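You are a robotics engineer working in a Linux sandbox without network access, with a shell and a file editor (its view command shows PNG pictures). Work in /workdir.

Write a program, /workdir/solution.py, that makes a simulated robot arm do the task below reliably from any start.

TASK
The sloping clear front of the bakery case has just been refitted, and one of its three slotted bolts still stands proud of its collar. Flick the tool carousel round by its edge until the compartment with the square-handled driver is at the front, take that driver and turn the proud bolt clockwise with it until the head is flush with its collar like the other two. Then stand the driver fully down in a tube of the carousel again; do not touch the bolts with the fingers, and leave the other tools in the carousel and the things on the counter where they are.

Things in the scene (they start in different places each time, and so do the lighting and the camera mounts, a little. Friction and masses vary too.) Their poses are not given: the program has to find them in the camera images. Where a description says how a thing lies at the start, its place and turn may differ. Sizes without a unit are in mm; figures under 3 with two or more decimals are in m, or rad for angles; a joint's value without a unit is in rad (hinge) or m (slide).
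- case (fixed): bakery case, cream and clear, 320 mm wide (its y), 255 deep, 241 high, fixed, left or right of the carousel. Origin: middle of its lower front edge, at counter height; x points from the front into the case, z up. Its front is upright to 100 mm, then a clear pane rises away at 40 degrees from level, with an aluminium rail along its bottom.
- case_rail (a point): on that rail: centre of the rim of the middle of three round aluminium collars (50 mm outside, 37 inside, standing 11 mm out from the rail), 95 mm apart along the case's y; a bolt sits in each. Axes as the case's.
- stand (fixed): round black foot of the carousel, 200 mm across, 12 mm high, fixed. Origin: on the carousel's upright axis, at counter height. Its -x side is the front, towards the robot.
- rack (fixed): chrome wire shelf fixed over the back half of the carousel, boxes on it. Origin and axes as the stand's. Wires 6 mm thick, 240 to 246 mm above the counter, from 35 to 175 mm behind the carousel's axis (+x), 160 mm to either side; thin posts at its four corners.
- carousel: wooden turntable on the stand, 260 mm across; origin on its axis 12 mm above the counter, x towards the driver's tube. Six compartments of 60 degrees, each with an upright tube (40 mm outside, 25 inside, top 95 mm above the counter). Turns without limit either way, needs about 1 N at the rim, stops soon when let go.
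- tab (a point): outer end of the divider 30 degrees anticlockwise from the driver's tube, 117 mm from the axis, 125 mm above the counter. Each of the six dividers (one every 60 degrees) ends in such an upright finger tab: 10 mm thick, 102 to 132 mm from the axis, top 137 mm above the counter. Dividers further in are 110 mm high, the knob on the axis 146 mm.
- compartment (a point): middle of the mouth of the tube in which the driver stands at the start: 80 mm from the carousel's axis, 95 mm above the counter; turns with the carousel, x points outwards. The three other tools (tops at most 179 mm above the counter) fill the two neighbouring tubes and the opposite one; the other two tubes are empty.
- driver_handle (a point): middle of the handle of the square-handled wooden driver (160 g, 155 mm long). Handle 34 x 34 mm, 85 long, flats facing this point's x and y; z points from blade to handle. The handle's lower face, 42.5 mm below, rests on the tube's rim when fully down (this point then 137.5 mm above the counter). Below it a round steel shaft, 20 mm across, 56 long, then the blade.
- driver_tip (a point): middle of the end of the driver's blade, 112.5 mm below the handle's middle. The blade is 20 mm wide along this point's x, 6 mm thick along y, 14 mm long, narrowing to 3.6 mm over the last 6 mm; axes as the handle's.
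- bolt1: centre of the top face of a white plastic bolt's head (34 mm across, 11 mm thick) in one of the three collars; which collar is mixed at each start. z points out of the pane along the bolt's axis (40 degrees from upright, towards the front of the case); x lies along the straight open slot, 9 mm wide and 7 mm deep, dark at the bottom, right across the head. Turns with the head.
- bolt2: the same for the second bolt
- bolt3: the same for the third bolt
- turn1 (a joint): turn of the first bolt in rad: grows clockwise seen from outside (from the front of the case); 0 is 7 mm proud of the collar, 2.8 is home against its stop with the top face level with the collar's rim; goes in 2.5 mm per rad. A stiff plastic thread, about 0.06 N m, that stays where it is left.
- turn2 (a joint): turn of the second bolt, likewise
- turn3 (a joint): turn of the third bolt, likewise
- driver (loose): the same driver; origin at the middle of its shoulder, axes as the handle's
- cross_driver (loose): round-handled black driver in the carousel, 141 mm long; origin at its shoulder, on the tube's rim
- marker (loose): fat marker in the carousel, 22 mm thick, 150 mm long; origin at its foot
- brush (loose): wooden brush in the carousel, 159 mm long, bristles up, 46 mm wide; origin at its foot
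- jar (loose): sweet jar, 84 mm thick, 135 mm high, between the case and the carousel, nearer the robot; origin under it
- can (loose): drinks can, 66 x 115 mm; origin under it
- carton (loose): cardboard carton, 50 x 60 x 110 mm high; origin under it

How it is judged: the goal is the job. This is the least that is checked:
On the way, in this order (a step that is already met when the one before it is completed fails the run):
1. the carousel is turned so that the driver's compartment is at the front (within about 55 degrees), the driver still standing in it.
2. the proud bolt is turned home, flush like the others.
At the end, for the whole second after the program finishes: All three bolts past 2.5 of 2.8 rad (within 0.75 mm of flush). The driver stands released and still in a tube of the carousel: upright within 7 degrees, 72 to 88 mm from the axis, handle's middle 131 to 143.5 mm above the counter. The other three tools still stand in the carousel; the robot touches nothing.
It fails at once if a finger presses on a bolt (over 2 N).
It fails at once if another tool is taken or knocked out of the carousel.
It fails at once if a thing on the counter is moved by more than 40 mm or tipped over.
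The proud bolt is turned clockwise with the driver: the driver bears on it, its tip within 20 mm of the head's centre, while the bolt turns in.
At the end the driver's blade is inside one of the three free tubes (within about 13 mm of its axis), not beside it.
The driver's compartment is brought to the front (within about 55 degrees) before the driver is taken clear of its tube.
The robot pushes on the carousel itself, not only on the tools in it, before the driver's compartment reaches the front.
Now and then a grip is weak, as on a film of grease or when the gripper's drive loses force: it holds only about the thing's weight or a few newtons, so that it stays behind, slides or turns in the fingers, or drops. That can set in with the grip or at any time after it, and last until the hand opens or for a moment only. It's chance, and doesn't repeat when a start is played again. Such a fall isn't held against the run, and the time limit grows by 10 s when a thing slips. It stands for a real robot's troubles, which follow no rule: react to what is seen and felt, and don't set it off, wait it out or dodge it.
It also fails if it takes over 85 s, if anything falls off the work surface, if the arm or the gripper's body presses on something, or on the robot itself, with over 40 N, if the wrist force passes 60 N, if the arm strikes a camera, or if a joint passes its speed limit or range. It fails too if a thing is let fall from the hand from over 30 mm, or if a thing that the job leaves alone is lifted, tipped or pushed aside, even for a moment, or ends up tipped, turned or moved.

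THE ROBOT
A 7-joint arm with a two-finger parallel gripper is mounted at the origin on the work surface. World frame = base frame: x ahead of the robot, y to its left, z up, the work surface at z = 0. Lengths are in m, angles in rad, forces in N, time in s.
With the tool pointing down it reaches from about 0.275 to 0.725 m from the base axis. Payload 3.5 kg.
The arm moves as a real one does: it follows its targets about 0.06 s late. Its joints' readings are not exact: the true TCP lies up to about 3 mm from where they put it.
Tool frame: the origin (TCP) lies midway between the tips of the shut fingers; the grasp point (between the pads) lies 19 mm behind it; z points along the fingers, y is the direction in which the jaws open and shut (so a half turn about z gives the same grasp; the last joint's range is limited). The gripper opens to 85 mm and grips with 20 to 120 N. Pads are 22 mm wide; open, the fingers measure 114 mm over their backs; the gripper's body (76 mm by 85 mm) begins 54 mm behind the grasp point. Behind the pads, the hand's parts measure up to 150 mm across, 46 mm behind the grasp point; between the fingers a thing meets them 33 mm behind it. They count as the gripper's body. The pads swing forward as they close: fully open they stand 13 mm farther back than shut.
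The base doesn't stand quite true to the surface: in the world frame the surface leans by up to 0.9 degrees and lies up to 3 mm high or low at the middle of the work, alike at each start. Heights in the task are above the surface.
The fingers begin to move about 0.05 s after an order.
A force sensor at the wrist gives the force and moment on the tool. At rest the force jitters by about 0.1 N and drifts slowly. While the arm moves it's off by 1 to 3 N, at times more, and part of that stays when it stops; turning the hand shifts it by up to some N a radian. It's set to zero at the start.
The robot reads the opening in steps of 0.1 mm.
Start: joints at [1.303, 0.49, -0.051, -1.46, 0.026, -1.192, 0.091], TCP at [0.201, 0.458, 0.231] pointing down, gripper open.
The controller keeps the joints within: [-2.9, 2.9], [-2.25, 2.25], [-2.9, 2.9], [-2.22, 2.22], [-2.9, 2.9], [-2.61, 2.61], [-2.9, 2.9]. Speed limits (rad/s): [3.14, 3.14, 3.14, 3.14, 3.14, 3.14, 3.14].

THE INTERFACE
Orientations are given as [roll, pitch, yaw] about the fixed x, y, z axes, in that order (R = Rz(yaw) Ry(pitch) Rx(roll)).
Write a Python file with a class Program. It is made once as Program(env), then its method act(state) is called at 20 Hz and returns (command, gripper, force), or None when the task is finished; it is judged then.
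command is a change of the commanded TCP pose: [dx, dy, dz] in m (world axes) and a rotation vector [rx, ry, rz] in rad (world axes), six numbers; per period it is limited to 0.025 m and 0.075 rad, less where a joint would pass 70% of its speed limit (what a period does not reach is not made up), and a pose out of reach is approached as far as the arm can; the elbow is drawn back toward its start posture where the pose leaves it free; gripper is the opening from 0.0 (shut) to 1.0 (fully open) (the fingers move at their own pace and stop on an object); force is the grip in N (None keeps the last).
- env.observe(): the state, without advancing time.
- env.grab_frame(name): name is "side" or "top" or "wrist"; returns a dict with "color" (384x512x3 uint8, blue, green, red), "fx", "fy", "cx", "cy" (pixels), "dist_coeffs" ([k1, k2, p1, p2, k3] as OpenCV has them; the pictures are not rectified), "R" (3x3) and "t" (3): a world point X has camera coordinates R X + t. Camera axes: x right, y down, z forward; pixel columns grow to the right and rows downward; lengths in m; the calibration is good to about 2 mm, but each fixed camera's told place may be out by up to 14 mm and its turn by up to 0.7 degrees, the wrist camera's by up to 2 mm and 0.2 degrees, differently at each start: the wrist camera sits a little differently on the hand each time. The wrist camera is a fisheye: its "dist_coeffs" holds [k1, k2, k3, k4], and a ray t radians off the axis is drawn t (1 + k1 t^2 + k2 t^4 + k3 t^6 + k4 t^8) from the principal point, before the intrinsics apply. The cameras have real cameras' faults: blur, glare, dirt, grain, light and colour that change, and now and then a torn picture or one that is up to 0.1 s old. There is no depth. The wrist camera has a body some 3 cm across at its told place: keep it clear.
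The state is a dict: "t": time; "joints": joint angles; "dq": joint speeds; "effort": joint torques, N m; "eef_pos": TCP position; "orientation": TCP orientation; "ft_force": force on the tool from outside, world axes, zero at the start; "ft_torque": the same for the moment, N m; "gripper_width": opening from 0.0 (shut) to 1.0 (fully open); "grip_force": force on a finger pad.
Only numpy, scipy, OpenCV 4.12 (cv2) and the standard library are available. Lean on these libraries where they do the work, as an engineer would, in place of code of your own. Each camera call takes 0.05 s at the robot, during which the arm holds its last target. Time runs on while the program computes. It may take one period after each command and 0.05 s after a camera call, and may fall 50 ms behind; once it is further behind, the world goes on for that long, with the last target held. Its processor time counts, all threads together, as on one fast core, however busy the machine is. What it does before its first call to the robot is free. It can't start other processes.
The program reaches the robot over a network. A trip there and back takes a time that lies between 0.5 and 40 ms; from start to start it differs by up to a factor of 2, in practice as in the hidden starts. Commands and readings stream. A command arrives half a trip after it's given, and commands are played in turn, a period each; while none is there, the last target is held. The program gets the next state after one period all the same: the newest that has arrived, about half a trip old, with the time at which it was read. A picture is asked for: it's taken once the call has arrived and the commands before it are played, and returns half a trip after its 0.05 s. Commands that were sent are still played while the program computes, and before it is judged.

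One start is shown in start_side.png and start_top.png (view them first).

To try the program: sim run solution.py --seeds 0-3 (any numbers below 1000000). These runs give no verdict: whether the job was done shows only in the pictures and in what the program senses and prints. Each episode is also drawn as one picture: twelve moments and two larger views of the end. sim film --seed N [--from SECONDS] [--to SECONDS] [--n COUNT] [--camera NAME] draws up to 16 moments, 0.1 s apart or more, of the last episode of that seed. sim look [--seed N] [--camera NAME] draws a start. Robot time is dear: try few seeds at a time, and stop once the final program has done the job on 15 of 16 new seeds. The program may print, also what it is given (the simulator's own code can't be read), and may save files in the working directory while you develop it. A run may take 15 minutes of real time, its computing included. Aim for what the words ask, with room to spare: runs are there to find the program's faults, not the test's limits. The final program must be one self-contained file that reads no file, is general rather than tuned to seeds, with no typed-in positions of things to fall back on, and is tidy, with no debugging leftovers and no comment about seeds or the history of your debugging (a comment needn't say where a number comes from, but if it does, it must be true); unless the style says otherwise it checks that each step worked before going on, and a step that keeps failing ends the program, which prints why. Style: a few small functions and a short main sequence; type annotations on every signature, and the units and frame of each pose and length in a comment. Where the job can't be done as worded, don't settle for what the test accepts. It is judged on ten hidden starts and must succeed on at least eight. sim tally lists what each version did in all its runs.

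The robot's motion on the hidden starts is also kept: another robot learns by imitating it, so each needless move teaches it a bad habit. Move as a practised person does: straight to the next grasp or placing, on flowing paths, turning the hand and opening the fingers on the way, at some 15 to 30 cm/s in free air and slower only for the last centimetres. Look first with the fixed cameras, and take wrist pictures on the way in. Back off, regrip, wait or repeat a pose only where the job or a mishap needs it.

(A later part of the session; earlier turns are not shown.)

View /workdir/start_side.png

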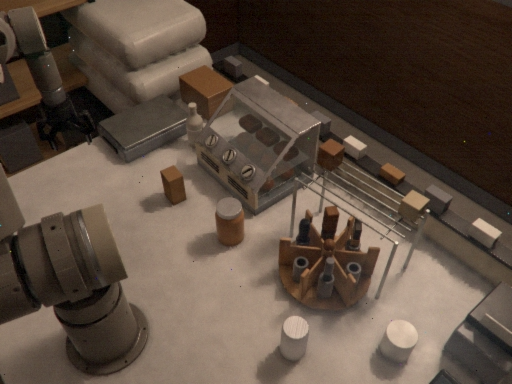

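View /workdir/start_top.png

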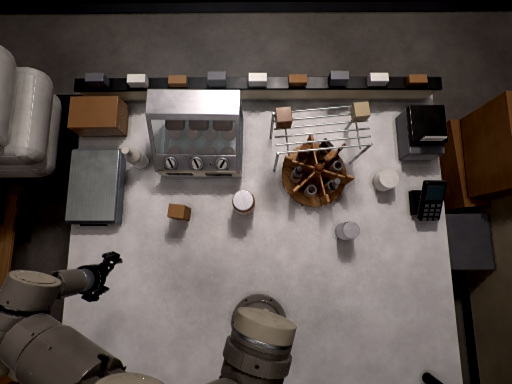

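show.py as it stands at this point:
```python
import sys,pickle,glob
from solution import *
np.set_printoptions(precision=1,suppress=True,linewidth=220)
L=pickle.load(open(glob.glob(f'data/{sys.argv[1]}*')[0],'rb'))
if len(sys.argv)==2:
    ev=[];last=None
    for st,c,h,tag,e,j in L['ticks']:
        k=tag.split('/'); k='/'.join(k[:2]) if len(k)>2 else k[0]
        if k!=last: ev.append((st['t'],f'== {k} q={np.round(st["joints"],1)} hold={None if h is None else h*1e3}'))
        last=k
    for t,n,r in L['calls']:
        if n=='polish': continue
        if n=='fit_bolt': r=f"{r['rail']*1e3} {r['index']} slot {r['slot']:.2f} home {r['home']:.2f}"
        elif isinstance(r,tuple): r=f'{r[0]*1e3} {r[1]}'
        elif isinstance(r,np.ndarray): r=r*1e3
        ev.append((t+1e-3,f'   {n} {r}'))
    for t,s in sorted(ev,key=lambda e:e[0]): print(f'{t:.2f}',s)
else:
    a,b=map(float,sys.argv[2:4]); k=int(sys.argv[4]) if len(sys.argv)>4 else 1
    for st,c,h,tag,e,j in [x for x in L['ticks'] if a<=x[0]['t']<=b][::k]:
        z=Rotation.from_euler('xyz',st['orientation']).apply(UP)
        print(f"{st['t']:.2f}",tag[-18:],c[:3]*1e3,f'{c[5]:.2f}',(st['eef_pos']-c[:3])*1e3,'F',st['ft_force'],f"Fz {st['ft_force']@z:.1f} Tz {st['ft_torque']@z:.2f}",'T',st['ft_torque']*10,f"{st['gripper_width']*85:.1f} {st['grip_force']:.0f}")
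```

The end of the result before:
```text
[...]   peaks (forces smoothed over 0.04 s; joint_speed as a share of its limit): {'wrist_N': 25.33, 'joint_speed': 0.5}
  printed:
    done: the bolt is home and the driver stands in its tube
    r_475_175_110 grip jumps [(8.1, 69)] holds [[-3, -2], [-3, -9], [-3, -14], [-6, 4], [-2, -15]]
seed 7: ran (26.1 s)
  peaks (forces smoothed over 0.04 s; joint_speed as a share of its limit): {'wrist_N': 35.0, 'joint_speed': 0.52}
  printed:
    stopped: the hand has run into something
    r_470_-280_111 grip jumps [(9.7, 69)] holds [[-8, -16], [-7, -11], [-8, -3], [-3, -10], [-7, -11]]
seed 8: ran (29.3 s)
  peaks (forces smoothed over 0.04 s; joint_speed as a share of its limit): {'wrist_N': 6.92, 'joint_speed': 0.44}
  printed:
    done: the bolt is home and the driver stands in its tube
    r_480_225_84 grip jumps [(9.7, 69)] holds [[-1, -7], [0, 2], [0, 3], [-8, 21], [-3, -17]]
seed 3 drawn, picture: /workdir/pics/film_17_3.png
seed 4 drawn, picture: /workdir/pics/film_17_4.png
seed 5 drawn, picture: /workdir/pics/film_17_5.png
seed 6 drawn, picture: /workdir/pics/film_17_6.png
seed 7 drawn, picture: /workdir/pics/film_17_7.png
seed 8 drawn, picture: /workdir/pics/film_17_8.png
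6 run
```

```bash
cd /workdir; python3 show.py r_550_-270 10.2 17.5 1 | cut -c1-175 | awk 'NR<28 || NR%2==0';echo; python3 show.py r_520_-210 10.9 15.5 2 | cut -c1-175; python3 show.py r_550_-270; python3 show.py r_470_-280;  python3 show.py r_470_-280 22.5 26 2
```

```text
10.22 take_driver [ 476.  -281.7  129.5] -0.57 [-0.3  0.1 -0.7] F [-0.1 -0.9 -1. ] Fz 1.0 Tz 0.00 T [-0.2  0.1 -0. ] 51.0 0
10.27 take_driver [ 476.  -281.7  129.5] -0.57 [ 0.2  0.  -0.5] F [ 0.1 -1.2 -0.2] Fz 0.2 Tz 0.00 T [-0.3  0.  -0. ] 51.0 0
10.32 take_driver [ 476.  -281.7  129.5] -0.57 [ 0.4 -0.2 -0.5] F [-0.1 -1.1 -0.5] Fz 0.5 Tz 0.00 T [-0.3 -0.2 -0. ] 47.5 0
10.37 take_driver [ 476.  -281.7  129.5] -0.57 [ 0.3 -0.2 -0.9] F [-0.6 -0.7 -1.1] Fz 1.1 Tz 0.01 T [-0.2  0.  -0.1] 40.3 0
10.42 take_driver [ 476.  -281.7  129.5] -0.57 [ 0.4 -0.1 -0.8] F [-1.2  1.4 18. ] Fz -18.0 Tz -0.01 T [ 9.3 -2.9  0. ] 33.2 57
10.47 take_driver/move [ 476.  -281.7  129.7] -0.57 [ 0.5 -0.2 -0.7] F [-0.9 -0.2 -1.7] Fz 1.7 Tz 0.01 T [ 0.3  0.3 -0.1] 33.1 69
10.52 take_driver/move [ 476.  -281.7  130.9] -0.57 [ 0.3 -0.1 -2.1] F [-0.1 -0.5  1.3] Fz -1.3 Tz 0.02 T [ 1.1 -1.9 -0.2] 33.1 70
10.57 take_driver/move [ 476.  -281.7  133.7] -0.57 [ 0.1 -0.1 -4.7] F [-0.9 -0.2 -2.1] Fz 2.1 Tz 0.00 T [ 0.   0.6 -0. ] 33.1 69
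10.62 take_driver/move [ 476.  -281.7  138.7] -0.57 [ 0.4 -0.2 -9.2] F [ 0.2 -0.5 -2.9] Fz 2.9 Tz 0.02 T [ 1.1 -0.9 -0.2] 33.1 70
10.67 take_driver/move [ 476.  -281.7  145.9] -0.57 [ -0.6   0.3 -14.9] F [ 0.1 -0.8 -3.6] Fz 3.6 Tz 0.01 T [ 0.  -0.3 -0.1] 33.1 70
10.72 take_driver/move [ 476.  -281.7  154.7] -0.57 [ -1.7   1.1 -20.3] F [ 1.2  0.  -4.8] Fz 4.8 Tz 0.01 T [ 1.6 -2.4 -0.1] 33.1 70
10.77 take_driver/move [ 476.  -281.7  164.5] -0.57 [ -2.    1.3 -23.6] F [-0.1  0.2 -4.6] Fz 4.6 Tz 0.00 T [ 1.5 -1.1 -0. ] 33.3 49
10.82 take_driver/move [ 476.  -281.7  174.5] -0.57 [ -1.4   0.7 -24.4] F [-0.1  0.7 -2.3] Fz 2.3 Tz -0.01 T [ 0.6 -0.7  0.1] 33.3 45
10.87 put_back/feel [ 476.  -281.7  174.3] -0.57 [ -0.9   0.2 -13.9] F [ 0.  -0.8 -2.9] Fz 2.9 Tz 0.00 T [ 0.7 -0.5 -0. ] 33.3 44
10.99 put_back/feel [ 476.1 -281.6  173.6] -0.57 [ 2.7 -2.1  6.4] F [ 1.8 -1.3  2.2] Fz -2.2 Tz 0.00 T [ 0.4 -1.4 -0. ] 33.3 44
11.04 put_back/feel [ 476.1 -281.5  172. ] -0.57 [ 1.7 -1.3  5.6] F [-0.7 -0.3 -2.1] Fz 2.1 Tz 0.02 T [ 0.1  0.4 -0.2] 33.3 44
11.09 put_back/feel [ 476.2 -281.3  169.2] -0.57 [ 0.6 -0.9  6. ] F [ 0.  -0.3 -3.2] Fz 3.2 Tz 0.00 T [ 0.3 -0.8 -0. ] 33.3 44
11.14 put_back/feel [ 476.3 -281.   165.2] -0.57 [ 0.6 -1.1  8.6] F [ 0.1 -0.7 -1.6] Fz 1.6 Tz 0.01 T [-0.   0.2 -0.1] 33.3 44
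11.19 put_back/feel [ 476.5 -280.6  160.3] -0.57 [ 0.7 -1.5 10.7] F [ 0.3  0.4 -1.6] Fz 1.6 Tz 0.00 T [ 0.2 -0.2 -0. ] 33.3 44
11.24 put_back/feel [ 476.7 -280.2  154.8] -0.57 [ 0.7 -2.  12.3] F [-0.8 -0.3 -1.6] Fz 1.6 Tz 0.00 T [-0.3  0.2 -0.1] 33.3 44
11.29 put_back/feel [ 476.9 -279.8  149.3] -0.57 [ 0.6 -2.1 13. ] F [-0.6 -0.5 -2.1] Fz 2.1 Tz 0.01 T [ 0.1  0.  -0.1] 33.3 44
11.34 put_back/feel [ 477.  -279.5  144.2] -0.57 [ 0.3 -2.1 12.5] F [ 0.  -0.6 -1.6] Fz 1.6 Tz -0.01 T [0.  0.1 0.1] 33.3 44
11.39 put_back/feel [ 477.2 -279.2  139.9] -0.57 [-0.  -1.9 11.1] F [-0.2 -1.  -2.3] Fz 2.3 Tz 0.00 T [-0.1  0.4 -0. ] 33.3 44
11.44 put_back/feel [ 477.3 -279.   136.5] -0.57 [-0.3 -1.5  8.9] F [-0.6 -0.  -2.6] Fz 2.6 Tz -0.00 T [0.  0.3 0. ] 33.3 44
11.49 put_back/feel [ 477.3 -278.8  134. ] -0.57 [-0.5 -1.   6.4] F [-0.7 -0.5 -2.7] Fz 2.7 Tz 0.00 T [ 0.3  0.3 -0. ] 33.3 44
11.54 put_back/feel [ 477.3 -278.8  132.3] -0.57 [-0.5 -0.6  4.2] F [-0.4 -0.4 -2.4] Fz 2.4 Tz 0.02 T [ 0.1  0.4 -0.2] 33.3 44
11.59 put_back/feel [ 477.3 -278.8  130.9] -0.57 [-0.5 -0.4  2.7] F [-0.4 -0.4 -2.8] Fz 2.8 Tz -0.00 T [0.4 0.5 0. ] 33.3 44
11.64 put_back/feel [ 477.3 -278.8  129.7] -0.57 [-0.3 -0.4  2.2] F [ 0.  -0.5 -2.4] Fz 2.4 Tz 0.01 T [ 0.3  0.5 -0.1] 33.3 44
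11.74 put_back/feel [ 477.3 -278.8  127.3] -0.57 [ 0.5 -0.8  2.9] F [ 0.1 -0.2 -2.3] Fz 2.3 Tz 0.02 T [ 0.   0.2 -0.2] 33.3 44
11.84 put_back/settle [ 477.3 -278.8  129.7] -0.57 [ 1.3 -1.4 -1. ] F [ 0.4 -0.3  3.5] Fz -3.5 Tz 0.01 T [ 0.9 -1.5 -0. ] 33.3 45
11.94 put_back/settle [ 477.3 -278.8  129.7] -0.57 [-0.  -0.6 -2.7] F [ 0.4  0.3 -1.1] Fz 1.1 Tz -0.01 T [0.3 0.2 0.1] 37.0 0
12.04 put_back/settle [ 477.3 -278.8  129.7] -0.57 [-0.8 -0.4 -1.1] F [-0.1 -0.7  0.1] Fz -0.0 Tz -0.00 T [-0.1  0.1  0. ] 50.4 0
12.14 put_back/move [ 477.3 -278.8  131. ] -0.57 [-0.3  0.3 -2.4] F [ 0.2 -0.5 -0.4] Fz 0.4 Tz 0.00 T [ 0.   0.2 -0. ] 51.0 0
12.24 put_back/move [ 477.3 -278.8  137.9] -0.57 [-0.1  1.  -8.7] F [ 0.2 -0.6 -0.7] Fz 0.7 Tz 0.00 T [ 0.   0.1 -0. ] 51.0 0
12.34 put_back/move [ 477.3 -278.8  152. ] -0.57 [ -1.2   1.  -17.6] F [-0.4 -0.9 -1.3] Fz 1.3 Tz 0.01 T [-0.1  0.4 -0.1] 51.0 0
12.44 put_back/move [ 477.3 -278.8  169.5] -0.57 [ -0.7   0.4 -21.1] F [ 0.2 -0.6 -1.5] Fz 1.5 Tz -0.01 T [0.1 0.2 0.1] 51.0 0
12.54 isit_driver/settle [ 477.3 -278.7  185.9] -0.57 [  0.2  -0.2 -18.8] F [ 0.5 -0.7 -0.2] Fz 0.2 Tz -0.00 T [ 0.1  0.2 -0. ] 51.0 0
12.64 isit_driver/settle [ 477.  -278.6  196.7] -0.57 [  0.6  -0.5 -11.5] F [ 0.5 -1.3  0.5] Fz -0.5 Tz 0.02 T [-0.   0.3 -0.2] 51.0 0
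12.74 isit_driver/settle [ 476.8 -278.4  200.2] -0.57 [ 1.  -0.7 -1.9] F [0.  0.  0.4] Fz -0.4 Tz -0.00 T [0.1 0.4 0. ] 51.0 0
12.84 isit_driver/settle [ 476.7 -278.4  200.5] -0.57 [ 1.6 -0.9  3.4] F [-0.2 -0.3  0.8] Fz -0.8 Tz -0.00 T [-0.1  0.1  0. ] 51.0 0
12.94 isit_driver/settle [ 476.7 -278.4  200.5] -0.57 [ 1.  -0.5  1.7] F [ 1.2 -0.3 -0.5] Fz 0.5 Tz 0.01 T [-0.1 -0.1 -0.1] 51.0 0
13.04 take_driver/move [ 476.7 -278.4  200.3] -0.57 [ 0.4 -0.2 -0. ] F [ 0.  -0.5 -0.5] Fz 0.5 Tz -0.01 T [-0.1  0.   0.1] 51.0 0
13.21 take_driver/move [ 476.7 -278.7  198. ] -0.57 [-0.4  0.5  1.7] F [-0.2 -0.2 -0.2] Fz 0.2 Tz 0.01 T [-0.2 -0.  -0.1] 51.0 0
13.31 take_driver/move [ 476.9 -279.5  190.8] -0.57 [-0.2  1.   7.7] F [-0.5 -0.4  0.5] Fz -0.5 Tz 0.01 T [-0.2  0.  -0.1] 51.0 0
13.41 take_driver/move [ 477.  -280.4  179.4] -0.57 [ 0.2  0.8 13. ] F [-0.  -1.   0.8] Fz -0.8 Tz 0.01 T [-0.2 -0.2 -0.1] 51.0 0
13.51 take_driver/move [ 477.  -280.7  166.5] -0.57 [-0.2  0.4 13.9] F [ 0.6  0.  -0.5] Fz 0.5 Tz -0.01 T [-0.2 -0.   0.1] 51.0 0
13.61 take_driver/move [ 477.  -280.7  153.2] -0.57 [-0.5  0.5 13.1] F [-0.3 -0.8 -1.8] Fz 1.8 Tz -0.00 T [-0.1 -0.1  0. ] 51.0 0
13.71 take_driver/settle [ 477.  -280.7  140.9] -0.57 [-0.4  0.2 11.9] F [-0.4 -0.8 -0.8] Fz 0.8 Tz 0.01 T [-0.  -0.  -0.1] 51.0 0
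13.81 take_driver/settle [ 477.  -280.7  132.9] -0.57 [-0.8 -0.1  7.2] F [-0.5 -1.4 -0.3] Fz 0.3 Tz -0.00 T [-0.3 -0.   0. ] 51.0 0
13.91 take_driver/settle [ 477.  -280.7  130.2] -0.57 [-1.3  0.   0.6] F [-0.  -0.6 -1.4] Fz 1.4 Tz 0.00 T [-0.3  0.1 -0. ] 51.0 0
14.01 take_driver [ 477.  -280.7  130. ] -0.57 [-0.8  0.  -1.7] F [-0.2 -0.4 -0.7] Fz 0.7 Tz 0.00 T [-0.2  0.  -0. ] 51.0 0
14.11 take_driver [ 477.  -280.7  130. ] -0.57 [-0.2 -0.  -1.2] F [-0.4 -0.1 -0.6] Fz 0.6 Tz -0.01 T [-0.1  0.1  0.1] 47.5 0
14.21 take_driver [ 477.  -280.7  130. ] -0.57 [-0.1  0.1 -1.2] F [-0.7  1.8 17.6] Fz -17.6 Tz -0.03 T [ 9.3 -1.9  0.3] 33.2 56
14.31 take_driver/move [ 477.  -280.7  131.5] -0.57 [-0.1  0.  -2.4] F [ 0.1 -0.4 -3. ] Fz 3.0 Tz 0.01 T [ 0.   0.  -0.1] 33.1 69
14.41 take_driver/move [ 477.  -280.7  139.3] -0.57 [ 0.2 -0.1 -9.3] F [ 0.9 -1.1 -2.6] Fz 2.6 Tz 0.01 T [-0.4 -0.7 -0.1] 33.1 69
14.51 take_driver/move [ 477.  -280.7  155.3] -0.57 [ -2.4   1.2 -20.4] F [-1.1  0.3 -3.9] Fz 3.9 Tz 0.01 T [ 0.   0.7 -0.1] 33.1 69
14.61 take_driver/move [ 477.  -280.7  175. ] -0.57 [ -1.1   1.8 -24.5] F [ 0.2 -1.  -2.9] Fz 2.9 Tz -0.00 T [ 0.  -0.3  0. ] 33.1 69
14.78 take_driver/move [ 477.  -280.7  195.3] -0.57 [  1.5  -0.3 -15.3] F [-3.1 -0.   0.3] Fz -0.4 Tz 0.01 T [ 3.4 11.1 -0.1] 33.1 69
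14.88 take_driver/move [ 477.  -280.7  217. ] -0.57 [ -1.9   1.9 -29.1] F [-0.8 -2.1 -5.1] Fz 5.1 Tz 0.01 T [-4.3 -3.  -0.1] 33.1 70
14.97 take_driver/move [ 477.  -280.7  240.5] -0.57 [ -0.6   1.3 -28.6] F [ 0.1 -0.4 -2. ] Fz 2.0 Tz 0.02 T [-0.3 -0.5 -0.2] 33.1 70
15.07 drive_bolt/move [ 477.1 -280.5  264.4] -0.56 [ -0.3   0.7 -28.5] F [-0.6 -1.7 -1.8] Fz 1.8 Tz 0.01 T [-0.3  0.  -0.1] 33.1 70
15.18 drive_bolt/move [ 477.1 -276.7  283.8] -0.54 [ -0.3  -2.9 -23.9] F [ 0.6 -0.2 -0.2] Fz 0.2 Tz 0.00 T [-0.2  0.2 -0. ] 33.1 70
15.28 drive_bolt/move [ 477.3 -265.4  293.3] -0.46 [  0.2 -12.8 -12.2] F [-1.3 -2.  -0.9] Fz 0.9 Tz 0.00 T [-1.1  0.2 -0. ] 33.1 70
15.38 drive_bolt/move [ 477.7 -248.1  295. ] -0.35 [  0.7 -22.2  -1.6] F [ 1.6 -1.6 -0.7] Fz 0.7 Tz -0.01 T [-1.9 -0.6  0. ] 33.1 70
15.47 drive_bolt/move [ 478.1 -229.5  295. ] -0.23 [  0.1 -23.7   1.3] F [ 0.5 -0.1 -1.6] Fz 1.6 Tz 0.00 T [-0.3 -0.  -0. ] 33.1 70
15.57 drive_bolt/move [ 478.4 -210.9  295. ] -0.10 [ -1.2 -22.6   0.1] F [ 0.1 -0.6 -3.2] Fz 3.2 Tz -0.01 T [0.2 0.7 0.1] 33.1 70
15.68 drive_bolt/move [ 478.8 -192.3  295. ] 0.02 [ -1.3 -22.8   0.2] F [ 1.2  0.  -2.2] Fz 2.2 Tz 0.01 T [ 0.   0.7 -0.1] 33.1 70
15.78 drive_bolt/move [ 479.2 -173.6  295. ] 0.15 [ -0.9 -22.9   0.5] F [ 0.7 -0.5 -2.4] Fz 2.5 Tz 0.01 T [ 0.   0.7 -0.1] 33.1 70
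15.88 drive_bolt/move [ 479.5 -155.   295. ] 0.27 [ -0.7 -23.    0.5] F [ 0.4 -0.9 -2.2] Fz 2.2 Tz -0.01 T [-0.1  1.   0.1] 33.1 70
15.97 drive_bolt/move [ 479.9 -136.4  295. ] 0.39 [ -0.6 -22.9   0.5] F [ 1.1 -2.1 -2.8] Fz 2.9 Tz 0.00 T [-0.1  1.3 -0.1] 33.1 70
16.07 drive_bolt/move [ 480.3 -117.8  295. ] 0.52 [ -0.5 -22.5   0.4] F [-2.  -0.1 -4. ] Fz 3.8 Tz -0.00 T [-0.1  1.5 -0. ] 33.1 70
16.18 drive_bolt/move [480.6 -99.2 295. ] 0.64 [ -0.4 -22.4   0.3] F [ 0.7 -1.4 -3. ] Fz 3.1 Tz 0.00 T [-0.2  1.6 -0.1] 33.1 70
16.27 drive_bolt/move [481.  -80.5 295. ] 0.77 [ -0.4 -22.7   0.4] F [ 0.9 -0.9 -1.7] Fz 1.8 Tz -0.00 T [-0.2  1.6  0. ] 33.1 70
16.38 drive_bolt/move [481.4 -61.9 295. ] 0.89 [ -0.4 -22.9   0.4] F [-0.3 -1.3 -1.4] Fz 1.4 Tz 0.03 T [-0.   1.8 -0.3] 33.1 70
16.48 drive_bolt/move [481.7 -43.3 295. ] 1.01 [ -0.4 -23.    0.4] F [-0.2 -0.5 -2.5] Fz 2.4 Tz 0.01 T [-0.1  2.2 -0.1] 33.1 70
16.57 drive_bolt/move [482.1 -24.7 295. ] 1.14 [ -0.4 -23.1   0.4] F [ 0.3 -0.2 -1.3] Fz 1.3 Tz 0.00 T [-0.   2.3 -0. ] 33.1 70
16.75 drive_bolt/move [482.5  -6.2 294.9] 1.26 [ -0.4 -16.3   1.1] F [-0.1  1.8 -1.2] Fz 1.2 Tz -0.00 T [2.5 2.4 0.5] 33.1 70
16.85 drive_bolt/move [482.8  11.9 294.1] 1.38 [  0.3 -25.6   0.6] F [ 0.7 -0.2 -3.6] Fz 3.7 Tz 0.00 T [-0.5  2.4 -0.1] 33.1 70
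16.95 drive_bolt/move [483.2  29.4 292.4] 1.50 [  0.3 -22.7   1.4] F [-0.5  0.9 -1.7] Fz 1.5 Tz -0.01 T [-0.   3.2  0.1] 33.1 70
17.05 drive_bolt/move [483.6  46.7 290.3] 1.61 [  0.4 -21.8   2.6] F [ 0.2  0.3 -0.8] Fz 0.8 Tz -0.02 T [-0.4  3.2  0.1] 33.1 70
17.15 drive_bolt/move [484.   64.  288.1] 1.73 [  0.1 -20.6   2.8] F [ 0.2  1.2 -2.9] Fz 2.8 Tz -0.01 T [0.3 3.7 0.2] 33.1 70
17.25 drive_bolt/move [484.4  81.2 286. ] 1.84 [ -0.2 -20.9   2.8] F [ 0.2 -1.4 -3.6] Fz 3.4 Tz -0.01 T [-0.2  4.2  0. ] 33.1 70
17.35 drive_bolt/move [484.8  98.5 283.9] 1.96 [ -0.2 -21.2   3. ] F [ 0.2 -0.9 -2. ] Fz 2.0 Tz -0.01 T [0.2 4.7 0.2] 33.1 70
17.45 drive_bolt/move [485.2 115.7 281.7] 2.07 [ -0.1 -21.2   3.1] F [ 0.1 -0.5 -3.4] Fz 3.2 Tz -0.02 T [-0.1  5.   0.1] 33.1 70

10.91 take_driver [ 447.3 -229.4  129.4] 0.27 [-0.1  0.1 -1. ] F [ 0.3 -0.4  0.3] Fz -0.3 Tz 0.00 T [-0.2 -0.3 -0. ] 51.0 0
11.01 take_driver [ 447.3 -229.4  129.4] 0.27 [-0.4  0.2 -0.9] F [ 0.6 -0.3 -0.3] Fz 0.3 Tz -0.01 T [-0.2 -0.2  0.1] 41.6 0
11.11 take_driver/move [ 447.3 -229.4  129.7] 0.27 [-0.3  0.4 -0.8] F [ 0.5 -0.  -0.8] Fz 0.8 Tz 0.01 T [-0.3 -0.1 -0.1] 33.1 69
11.21 take_driver/move [ 447.3 -229.4  133.7] 0.27 [-0.5  0.2 -4.8] F [ 0.6 -0.2  0.1] Fz -0.1 Tz 0.01 T [ 0.3  0.3 -0.1] 33.1 69
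11.31 take_driver/move [ 447.3 -229.4  145.9] 0.27 [ -0.8   0.7 -15.8] F [ 0.9  0.6 -3.2] Fz 3.2 Tz 0.01 T [ 0.1 -0.8 -0.1] 33.1 70
11.41 take_driver/move [ 447.3 -229.4  164.4] 0.27 [ -1.4   0.9 -24.6] F [ 0.7  0.  -2.5] Fz 2.5 Tz 0.02 T [-0.2 -0.5 -0.2] 33.6 27
11.51 put_back/feel [ 447.3 -229.3  174.3] 0.27 [ -0.5   0.8 -16. ] F [ 0.8 -0.1 -2.1] Fz 2.1 Tz 0.01 T [-0.3 -0.6 -0.1] 33.6 27
11.69 put_back/feel [ 447.3 -229.1  172.1] 0.27 [ 2.3 -0.5  4.8] F [ 0.6 -0.2 -1.3] Fz 1.3 Tz 0.03 T [ 0.1 -0.5 -0.3] 33.6 27
11.79 put_back/feel [ 447.2 -228.5  165.4] 0.27 [ 1.3 -1.   8.5] F [-0.  -0.3 -0.5] Fz 0.5 Tz 0.00 T [ 0.  -0.2 -0. ] 33.6 27
11.89 put_back/feel [ 447.1 -227.5  155.2] 0.27 [ 1.3 -2.  12.8] F [ 0.9 -1.2 -0.2] Fz 0.2 Tz 0.02 T [-0.4 -0.2 -0.2] 33.6 27
11.99 put_back/feel [ 447.  -226.5  144.8] 0.27 [ 0.8 -1.7 13. ] F [ 1.5  0.1 -1.4] Fz 1.4 Tz 0.03 T [-0.1 -0.4 -0.3] 33.6 27
12.09 put_back/feel [ 446.9 -225.9  137.2] 0.27 [ 0.1 -1.   9.4] F [ 1.2  0.3 -1.2] Fz 1.2 Tz 0.01 T [-1.2 -0.3 -0.1] 33.6 26
12.19 put_back/feel [ 446.9 -225.6  133. ] 0.27 [-0.1 -0.5  4.8] F [ 1.4 -1.7 -1. ] Fz 1.0 Tz 0.01 T [-3.5 -1.1 -0.2] 33.6 26
12.29 put_back/feel [ 446.9 -225.6  130.4] 0.27 [-0.2  0.1  2.5] F [ 0.1 -1.  -1.4] Fz 1.4 Tz -0.02 T [-2.6  0.2  0.2] 33.6 27
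12.39 put_back/feel [ 446.9 -225.6  128. ] 0.27 [ 0.2 -0.1  2.7] F [ 1.  -0.5 -1.3] Fz 1.4 Tz 0.00 T [-0.4 -0.1 -0. ] 33.6 26
12.49 put_back/feel [ 446.9 -225.6  125.6] 0.27 [ 0.7 -0.4  3.4] F [0.3 0.7 2.9] Fz -2.9 Tz 0.02 T [ 2.2  0.5 -0.1] 33.6 27
12.59 put_back/settle [ 446.9 -225.6  128. ] 0.27 [ 1.3 -1.2 -0.2] F [-0.7  0.9 23.8] Fz -23.8 Tz -0.03 T [6.8 1.7 0.5] 32.7 118
12.69 put_back/settle [ 446.9 -225.6  128. ] 0.27 [ 1.2 -2.1 -0.7] F [ 3.4 -2.5  1.5] Fz -1.4 Tz 0.00 T [-2.  -2.6 -0.1] 35.1 0
12.79 put_back/settle [ 446.9 -225.6  128. ] 0.27 [-0.3 -0.  -1.2] F [ 1.  -0.2  1.5] Fz -1.5 Tz 0.01 T [ 0.1 -0.3 -0.1] 49.5 0
12.89 put_back/move [ 446.9 -225.6  129.3] 0.27 [-0.9  0.3 -3.1] F [ 0.5 -0.1 -0.7] Fz 0.8 Tz 0.00 T [-0.1  0.2 -0. ] 51.0 0
12.99 put_back/move [ 446.9 -225.6  136.4] 0.27 [-0.7  0.3 -9.1] F [ 0.7 -0.3 -0. ] Fz 0.0 Tz 0.01 T [-0.3 -0.4 -0.1] 51.0 0
13.09 put_back/move [ 446.9 -225.6  150.9] 0.27 [ -1.3   0.7 -19. ] F [ 0.5  0.2 -1. ] Fz 1.0 Tz -0.00 T [-0.6 -0.  -0. ] 51.0 0
13.19 put_back/move [ 446.9 -225.6  168.7] 0.27 [ -0.9   1.1 -23.5] F [ 0.2  0.3 -1.6] Fz 1.6 Tz 0.02 T [-0.3 -0.4 -0.2] 51.0 0
13.29 isit_driver/settle [ 446.8 -225.6  185.5] 0.27 [  0.1   0.9 -21.7] F [ 0.1  0.8 -0.3] Fz 0.3 Tz 0.01 T [-0.3 -0.1 -0.1] 51.0 0
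13.39 isit_driver/settle [ 446.6 -225.7  196.6] 0.27 [  0.5   0.2 -14.1] F [-0.3 -0.4  1. ] Fz -1.0 Tz -0.00 T [-0.4  0.1  0. ] 51.0 0
13.49 isit_driver/settle [ 446.4 -225.8  200.2] 0.27 [ 0.7 -0.7 -3.8] F [ 0.6 -0.6  1.6] Fz -1.6 Tz 0.00 T [-0.2 -0.1 -0. ] 51.0 0
13.59 isit_driver/settle [ 446.3 -225.8  200.4] 0.27 [ 0.6 -1.1  1.6] F [0.4 0.1 1. ] Fz -1.0 Tz 0.03 T [-0.2 -0.3 -0.3] 51.0 0
13.69 isit_driver/settle [ 446.3 -225.8  200.4] 0.27 [ 0.6 -0.3  1.2] F [ 0.6 -0.7 -0.1] Fz 0.1 Tz -0.00 T [-0.3 -0.3  0. ] 51.0 0
13.79 take_driver/move [ 446.3 -225.8  200.3] 0.27 [ 0.   0.2 -0.5] F [ 1.  -0.6 -0.3] Fz 0.3 Tz 0.02 T [-0.3 -0.8 -0.2] 51.0 0
13.97 take_driver/move [ 446.5 -226.4  197.8] 0.27 [-0.2  0.7  1.8] F [ 0.9 -0.3  0.1] Fz -0.1 Tz 0.01 T [-0.3 -0.5 -0.1] 51.0 0
14.07 take_driver/move [ 447.  -227.9  190.4] 0.26 [-0.3  2.   8.5] F [ 0.1 -0.2  0.6] Fz -0.6 Tz -0.00 T [-0.1 -0.   0. ] 51.0 0
14.18 take_driver/move [ 447.5 -229.5  178.7] 0.25 [ 1.5  2.4 14.6] F [0.5 0.9 1.2] Fz -1.2 Tz 0.01 T [-0.1 -0.5 -0.1] 51.0 0
14.28 take_driver/move [ 447.6 -230.1  165.6] 0.24 [ 0.6  1.6 15.5] F [ 1.4 -0.4 -0.1] Fz 0.1 Tz 0.01 T [-0.5 -0.4 -0.1] 51.0 0
14.38 take_driver/move [ 447.6 -230.1  152.4] 0.24 [-0.8  0.4 14.7] F [ 1.  -0.8 -0.6] Fz 0.6 Tz 0.02 T [-0.3 -0.4 -0.2] 51.0 0
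14.47 take_driver/settle [ 447.6 -230.1  140.1] 0.24 [-0.7  0.3 13.7] F [ 0.9 -0.5 -0. ] Fz -0.0 Tz -0.01 T [-0.4 -0.5  0.1] 51.0 0
14.57 take_driver/settle [ 447.6 -230.1  132.1] 0.24 [-0.9  0.1  8.8] F [ 1.3 -0.7  0.3] Fz -0.3 Tz 0.01 T [-0.3 -0.5 -0.1] 51.0 0
14.68 take_driver/settle [ 447.6 -230.1  129.4] 0.24 [-1.2  0.3  1.6] F [ 0.6 -0.5 -0.5] Fz 0.5 Tz -0.00 T [-0.4 -0.4  0. ] 51.0 0
14.78 take_driver [ 447.6 -230.1  129.2] 0.24 [-1.  -0.  -1.6] F [ 0.3 -0.6 -0.1] Fz 0.1 Tz -0.01 T [-0.3  0.1  0.1] 51.0 0
14.88 take_driver [ 447.6 -230.1  129.2] 0.24 [-0.5 -0.6 -1.1] F [ 0.8 -0.2  0.6] Fz -0.6 Tz 0.01 T [-0.  -0.2 -0.1] 48.5 0
14.97 take_driver [ 447.6 -230.1  129.2] 0.24 [-0.8 -0.5 -1.3] F [ 0.5 -0.2  3. ] Fz -3.0 Tz -0.00 T [-1.   0.5  0. ] 34.1 3
15.07 take_driver/move [ 447.6 -230.1  130.7] 0.24 [-0.4 -0.6 -2.3] F [ 0.9 -0.2 -0.7] Fz 0.7 Tz 0.01 T [-0.4 -0.5 -0.1] 33.1 69
15.18 take_driver/move [ 447.6 -230.1  138.5] 0.24 [-0.5 -0.4 -9.9] F [ 1.2 -0.5 -1.7] Fz 1.7 Tz -0.00 T [-0.5 -0.9  0. ] 33.1 69
15.28 take_driver/move [ 447.6 -230.1  154.5] 0.24 [ -2.1   0.7 -21.1] F [ 0.1 -0.9 -3.6] Fz 3.6 Tz -0.00 T [-0.2 -0.4  0. ] 33.1 69
15.38 take_driver/move [ 447.6 -230.1  174.2] 0.24 [ -1.3   1.  -26.1] F [ 1.   0.2 -3. ] Fz 3.0 Tz 0.01 T [-1.3 -0.2 -0.1] 33.1 69
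0.06 == approach_carousel q=[ 1.3  0.5 -0.  -1.5  0.  -1.2  0.1] hold=None
0.06    spot_carousel [ 550. -270.    0.    0.]
0.06    odd_one_out 1
3.33 == flick/arc q=[-0.3  0.6 -0.3 -1.5  0.2 -1.1 -0.7] hold=None
3.33    fit_fingertips [ 0. -1.  0.]
3.33    fit_carousel [ 554.9 -262.    -7.4 -414. ]
3.33    face_driver [ 554.9 -262.    -7.4 -414. ]
3.33    fit_rack_yaw 0.010000000000000009
3.33    fit_handle [ 628.2 -294.    -7.4 1873.6] True
3.75 == flick q=[-0.3  0.6 -0.3 -1.5  0.2 -1.1 -0.8] hold=None
4.05 == flick/arc q=[-0.4  0.7 -0.1 -1.4  0.1 -1.  -0.9] hold=None
5.40 == flick q=[-0.   0.8 -0.4 -1.4  0.3 -1.   0.5] hold=None
5.50 == flick/arc q=[ 0.   0.8 -0.4 -1.4  0.3 -1.   0.6] hold=None
6.50 == flick q=[-0.2  0.6 -0.2 -1.6  0.1 -1.  -0.1] hold=None
6.80 == flick/arc q=[-0.4  0.6 -0.1 -1.6  0.1 -1.  -0.4] hold=None
7.80 == flick q=[-0.1  0.7 -0.3 -1.5  0.2 -0.9  0.5] hold=None
8.30 == visit_driver q=[-0.   0.7 -0.3 -1.4  0.2 -1.   0.8] hold=None
9.25 == take_driver q=[-0.4  0.7 -0.1 -1.3  0.  -1.2  0.1] hold=None
9.25    fit_carousel [  555.   -262.2    -7.8 -2937.8]
9.25    fit_handle [  476.   -281.7    -7.5 -3714.5] True
10.87 == put_back q=[-0.4  0.7 -0.  -1.4  0.  -1.1  0.1] hold=[ -2.3 -36.1]
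10.87    find_hold [ -2.3 -36.1]
12.49 == visit_driver q=[-0.4  0.7 -0.  -1.4  0.  -1.   0.1] hold=None
13.04 == take_driver q=[-0.4  0.6 -0.  -1.3  0.  -1.2  0.1] hold=None
13.04    fit_carousel [  554.6  -262.2    -5.9 -2934.7]
13.04    fit_handle [  477.   -280.7    -7.  -3707.7] True
14.66    find_hold [ -1.8 -39.8]
15.07 == drive_bolt q=[-0.4  0.6  0.  -1.3 -0.  -1.3  0.1] hold=[ -1.8 -39.8]
16.63    find_hold [ -3.4 -26.1]
18.10 == drive_bolt/turn_bolt q=[ 0.5  0.1  0.1 -2.1 -0.6 -0.6 -1.3] hold=[ -2.3 -31.5]
18.10    fit_bolt [576.  173.1 134.4 -72.1] 1 slot 2.49 home 0.44
18.10    find_hold [ -2.1 -30.1]
19.67 == drive_bolt q=[ 0.8  0.4 -0.2 -2.  -0.7 -0.4 -1.3] hold=[ -2.3 -31.5]
22.57 == drive_bolt/turn_bolt q=[ 1.2  0.7 -0.8 -1.8  0.3 -0.4  0.5] hold=[ -2.3 -31.5]
22.87 == drive_bolt q=[ 1.2  0.7 -0.8 -1.8  0.2 -0.3  0.5] hold=[ -2.3 -31.5]
23.62 == put_back q=[ 1.4  0.6 -0.9 -1.8  0.1 -0.4  0.6] hold=[-3.2  4. ]
23.62    fit_bolt [575.5 173.9 134.9 -66.4] 1 slot 0.30 home 0.32
23.62    find_hold [-3.2  4. ]
26.28    fit_carousel [  554.6  -261.6    -7.1 -2951.6]
26.28    find_hold [ -2.6 -44. ]
38.36 ==  q=[-0.4  0.6 -0.  -1.4  0.  -1.1 -0.5] hold=[ -2.6 -44. ]
0.07 == approach_carousel q=[ 1.3  0.5 -0.  -1.5  0.  -1.2  0.1] hold=None
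0.07    spot_carousel [ 470. -280.    0.    0.]
0.07    odd_one_out 1
3.33 == flick/arc q=[-0.3  0.5 -0.4 -1.6  0.2 -1.1 -0.8] hold=None
3.33    fit_fingertips [ 0.  -1.2  0. ]
3.33    fit_carousel [ 477.1 -281.1   -7.8 -105.6]
3.33    face_driver [ 477.1 -281.1   -7.8  941.6]
3.33    fit_rack_yaw -0.06
3.33    fit_handle [ 524.5 -217.2   -7.8  491.1] True
4.16 == flick q=[-0.1  0.6 -0.5 -1.6  0.3 -1.  -0.1] hold=None
4.46 == flick/arc q=[ 0.   0.7 -0.5 -1.6  0.4 -0.9  0.3] hold=None
6.16 == flick q=[-0.7  0.7  0.1 -1.5 -0.1 -1.  -1.4] hold=None
6.66 == visit_driver q=[-0.7  0.7  0.2 -1.4 -0.1 -1.1 -1.6] hold=None
8.51 == take_driver q=[-0.3  0.6 -0.3 -1.5  0.2 -1.1  0.2] hold=None
8.51    fit_carousel [ 476.5 -281.5   -8.3 2882.3]
8.51    fit_handle [ 399.3 -260.7   -8.  2392.8] True
10.13    find_hold [ -7.6 -15.8]
10.56 == drive_bolt q=[-0.3  0.5 -0.2 -1.5  0.1 -1.2  0.2] hold=[ -7.6 -15.8]
12.66    find_hold [ -7.1 -11. ]
14.39 == drive_bolt/turn_bolt q=[ 1.   0.1 -0.3 -2.2 -0.6 -0.5 -2. ] hold=[-7.4 -8.2]
14.39    fit_bolt [514.4 165.4 134.8  58.9] 1 slot 3.04 home 0.33
14.39    find_hold [-7.5 -3.1]
15.77 == drive_bolt q=[ 1.1  0.3 -0.5 -2.2 -0.6 -0.2 -1.9] hold=[-7.4 -8.2]
18.92 == drive_bolt/turn_bolt q=[ 1.3  0.7 -0.9 -1.9  0.6 -0.4  0. ] hold=[-7.4 -8.2]
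19.22 == drive_bolt q=[ 1.3  0.6 -0.9 -1.9  0.5 -0.3  0.1] hold=[-7.4 -8.2]
19.97 == put_back q=[ 1.6  0.6 -1.1 -2.   0.4 -0.4  0.2] hold=[-2.6 -9.8]
19.97    fit_bolt [514.3 164.9 134.1  67.7] 1 slot 0.31 home 0.32
19.97    find_hold [-2.6 -9.8]
22.49    fit_carousel [ 476.4 -281.9   -7.7 2858. ]
22.49    find_hold [ -7.3 -11.2]
24.77 ==  q=[-0.3  0.6 -0.2 -1.6  0.2 -0.9 -0.8] hold=None
22.62 put_back/feel [ 399.4 -260.9  225.8] 0.20 [1.4 0.  0.4] F [-0.1 -0.1 -1.3] Fz 1.3 Tz -0.00 T [-0.1  0.2  0. ] 33.1 70
22.73 put_back/feel [ 399.5 -260.7  222.3] 0.20 [ 1.  -0.5  3.4] F [ 0.2 -0.6 -1.5] Fz 1.5 Tz 0.01 T [-0.4  0.3 -0.1] 33.1 70
22.82 put_back/feel [ 399.6 -260.3  215.2] 0.20 [ 1.1 -0.5  8.2] F [-0.1 -0.2 -0.4] Fz 0.4 Tz 0.01 T [-0.1  0.1 -0.1] 33.1 70
22.93 put_back/feel [ 399.8 -259.9  206.9] 0.20 [ 0.9 -0.5 10.8] F [-0.2 -0.1 -1.2] Fz 1.1 Tz 0.01 T [ 0.   0.2 -0.1] 33.1 70
23.02 put_back/feel [ 399.9 -259.5  200.6] 0.20 [ 0.4 -0.3  8.6] F [-0.2 -0.5 -2.8] Fz 2.8 Tz 0.00 T [-0.2  0.2 -0. ] 33.1 70
23.12 put_back/feel [ 399.9 -259.4  196.8] 0.20 [-0.3  0.5  4.2] F [-0.4 -0.2 -2.1] Fz 2.1 Tz 0.00 T [-0.1  0.3 -0. ] 33.1 70
23.23 put_back/feel [ 399.9 -259.4  194.3] 0.20 [-0.1  0.4  2.1] F [ 0.3  0.2 -1.9] Fz 1.9 Tz -0.01 T [-0.2  0.1  0.1] 33.1 70
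23.32 put_back/feel [ 399.9 -259.4  191.9] 0.20 [ 0.2 -0.1  2.4] F [ 0.2 -0.7 -2.3] Fz 2.3 Tz 0.00 T [-0.3  0.1 -0.1] 33.1 70
23.43 put_back/feel [ 399.9 -259.4  189.4] 0.20 [ 0.2 -0.1  2.3] F [-0.3 -0.3 -1.7] Fz 1.7 Tz 0.00 T [-0.1  0.2 -0. ] 33.1 70
23.52 put_back/feel [ 399.9 -259.4  187. ] 0.20 [0.1 0.  2.3] F [-0.  -0.3 -2.3] Fz 2.3 Tz -0.01 T [-0.1  0.2  0.1] 33.1 70
23.62 put_back/feel [ 399.9 -259.4  184.6] 0.20 [0.1 0.  2.4] F [ 0.3 -0.3 -1.8] Fz 1.8 Tz 0.01 T [-0.3  0.1 -0.1] 33.1 70
23.73 put_back/feel [ 399.9 -259.4  182.1] 0.20 [0.1 0.  2.6] F [ 0.3 -0.6 -1.4] Fz 1.4 Tz 0.02 T [-0.1  0.  -0.2] 33.1 70
23.82 put_back/feel [ 399.9 -259.4  179.7] 0.20 [ 0.1 -0.   2.8] F [ 0.1  0.  -1.9] Fz 1.9 Tz 0.01 T [-0.1  0.1 -0.1] 33.1 70
23.93 put_back/feel [ 399.9 -259.4  177.3] 0.20 [ 0.2 -0.1  3.1] F [-0.2 -0.5 -2. ] Fz 2.0 Tz 0.00 T [-0.3  0.3 -0. ] 33.1 70
24.02 put_back/feel [ 399.9 -259.4  174.7] 0.20 [ 0.1 -0.   3. ] F [-0.8 -0.8 -1.8] Fz 1.8 Tz -0.01 T [-0.4  0.3  0.1] 33.1 70
24.12 put_back/feel [ 399.9 -259.4  170.3] 0.20 [0.  0.  4.7] F [-0.1 -0.5 -1.7] Fz 1.7 Tz 0.00 T [ 0.1  0.2 -0. ] 33.1 70
24.23 put_back/feel [ 399.9 -259.4  162.1] 0.20 [ 0.3 -0.2  9.5] F [ 0.1 -0.5 -0.7] Fz 0.7 Tz -0.00 T [-0.1  0.2  0. ] 33.1 70
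24.32 put_back/feel [ 399.9 -259.4  150.8] 0.20 [ 0.5 -0.4 13.7] F [ 0.1 -0.4 -0.5] Fz 0.5 Tz -0.00 T [-0.1  0.2  0. ] 33.1 70
24.43 put_back/feel [ 399.9 -259.4  139.5] 0.20 [-0.2 -0.5 13.7] F [-0.  -1.  -1.2] Fz 1.2 Tz 0.01 T [-0.1  0.1 -0.1] 33.1 70
24.52 put_back/feel [ 399.9 -259.4  131.2] 0.20 [-0.9  0.   9.4] F [-0.1 -1.  -1.8] Fz 1.8 Tz -0.00 T [-0.1  0.2  0. ] 33.1 70
24.62 put_back/feel [ 399.9 -259.4  126.9] 0.20 [-1.   0.5  4.1] F [-0.8 -0.4 -1.8] Fz 1.8 Tz -0.01 T [-0.1  0.2  0.1] 33.1 70
24.73 put_back/settle [ 399.9 -259.4  131.2] 0.20 [-0.2 -0.5 -3.5] F [-2.8  0.6 19.7] Fz -19.7 Tz -0.02 T [6.7 5.8 0.3] 33.1 72
```

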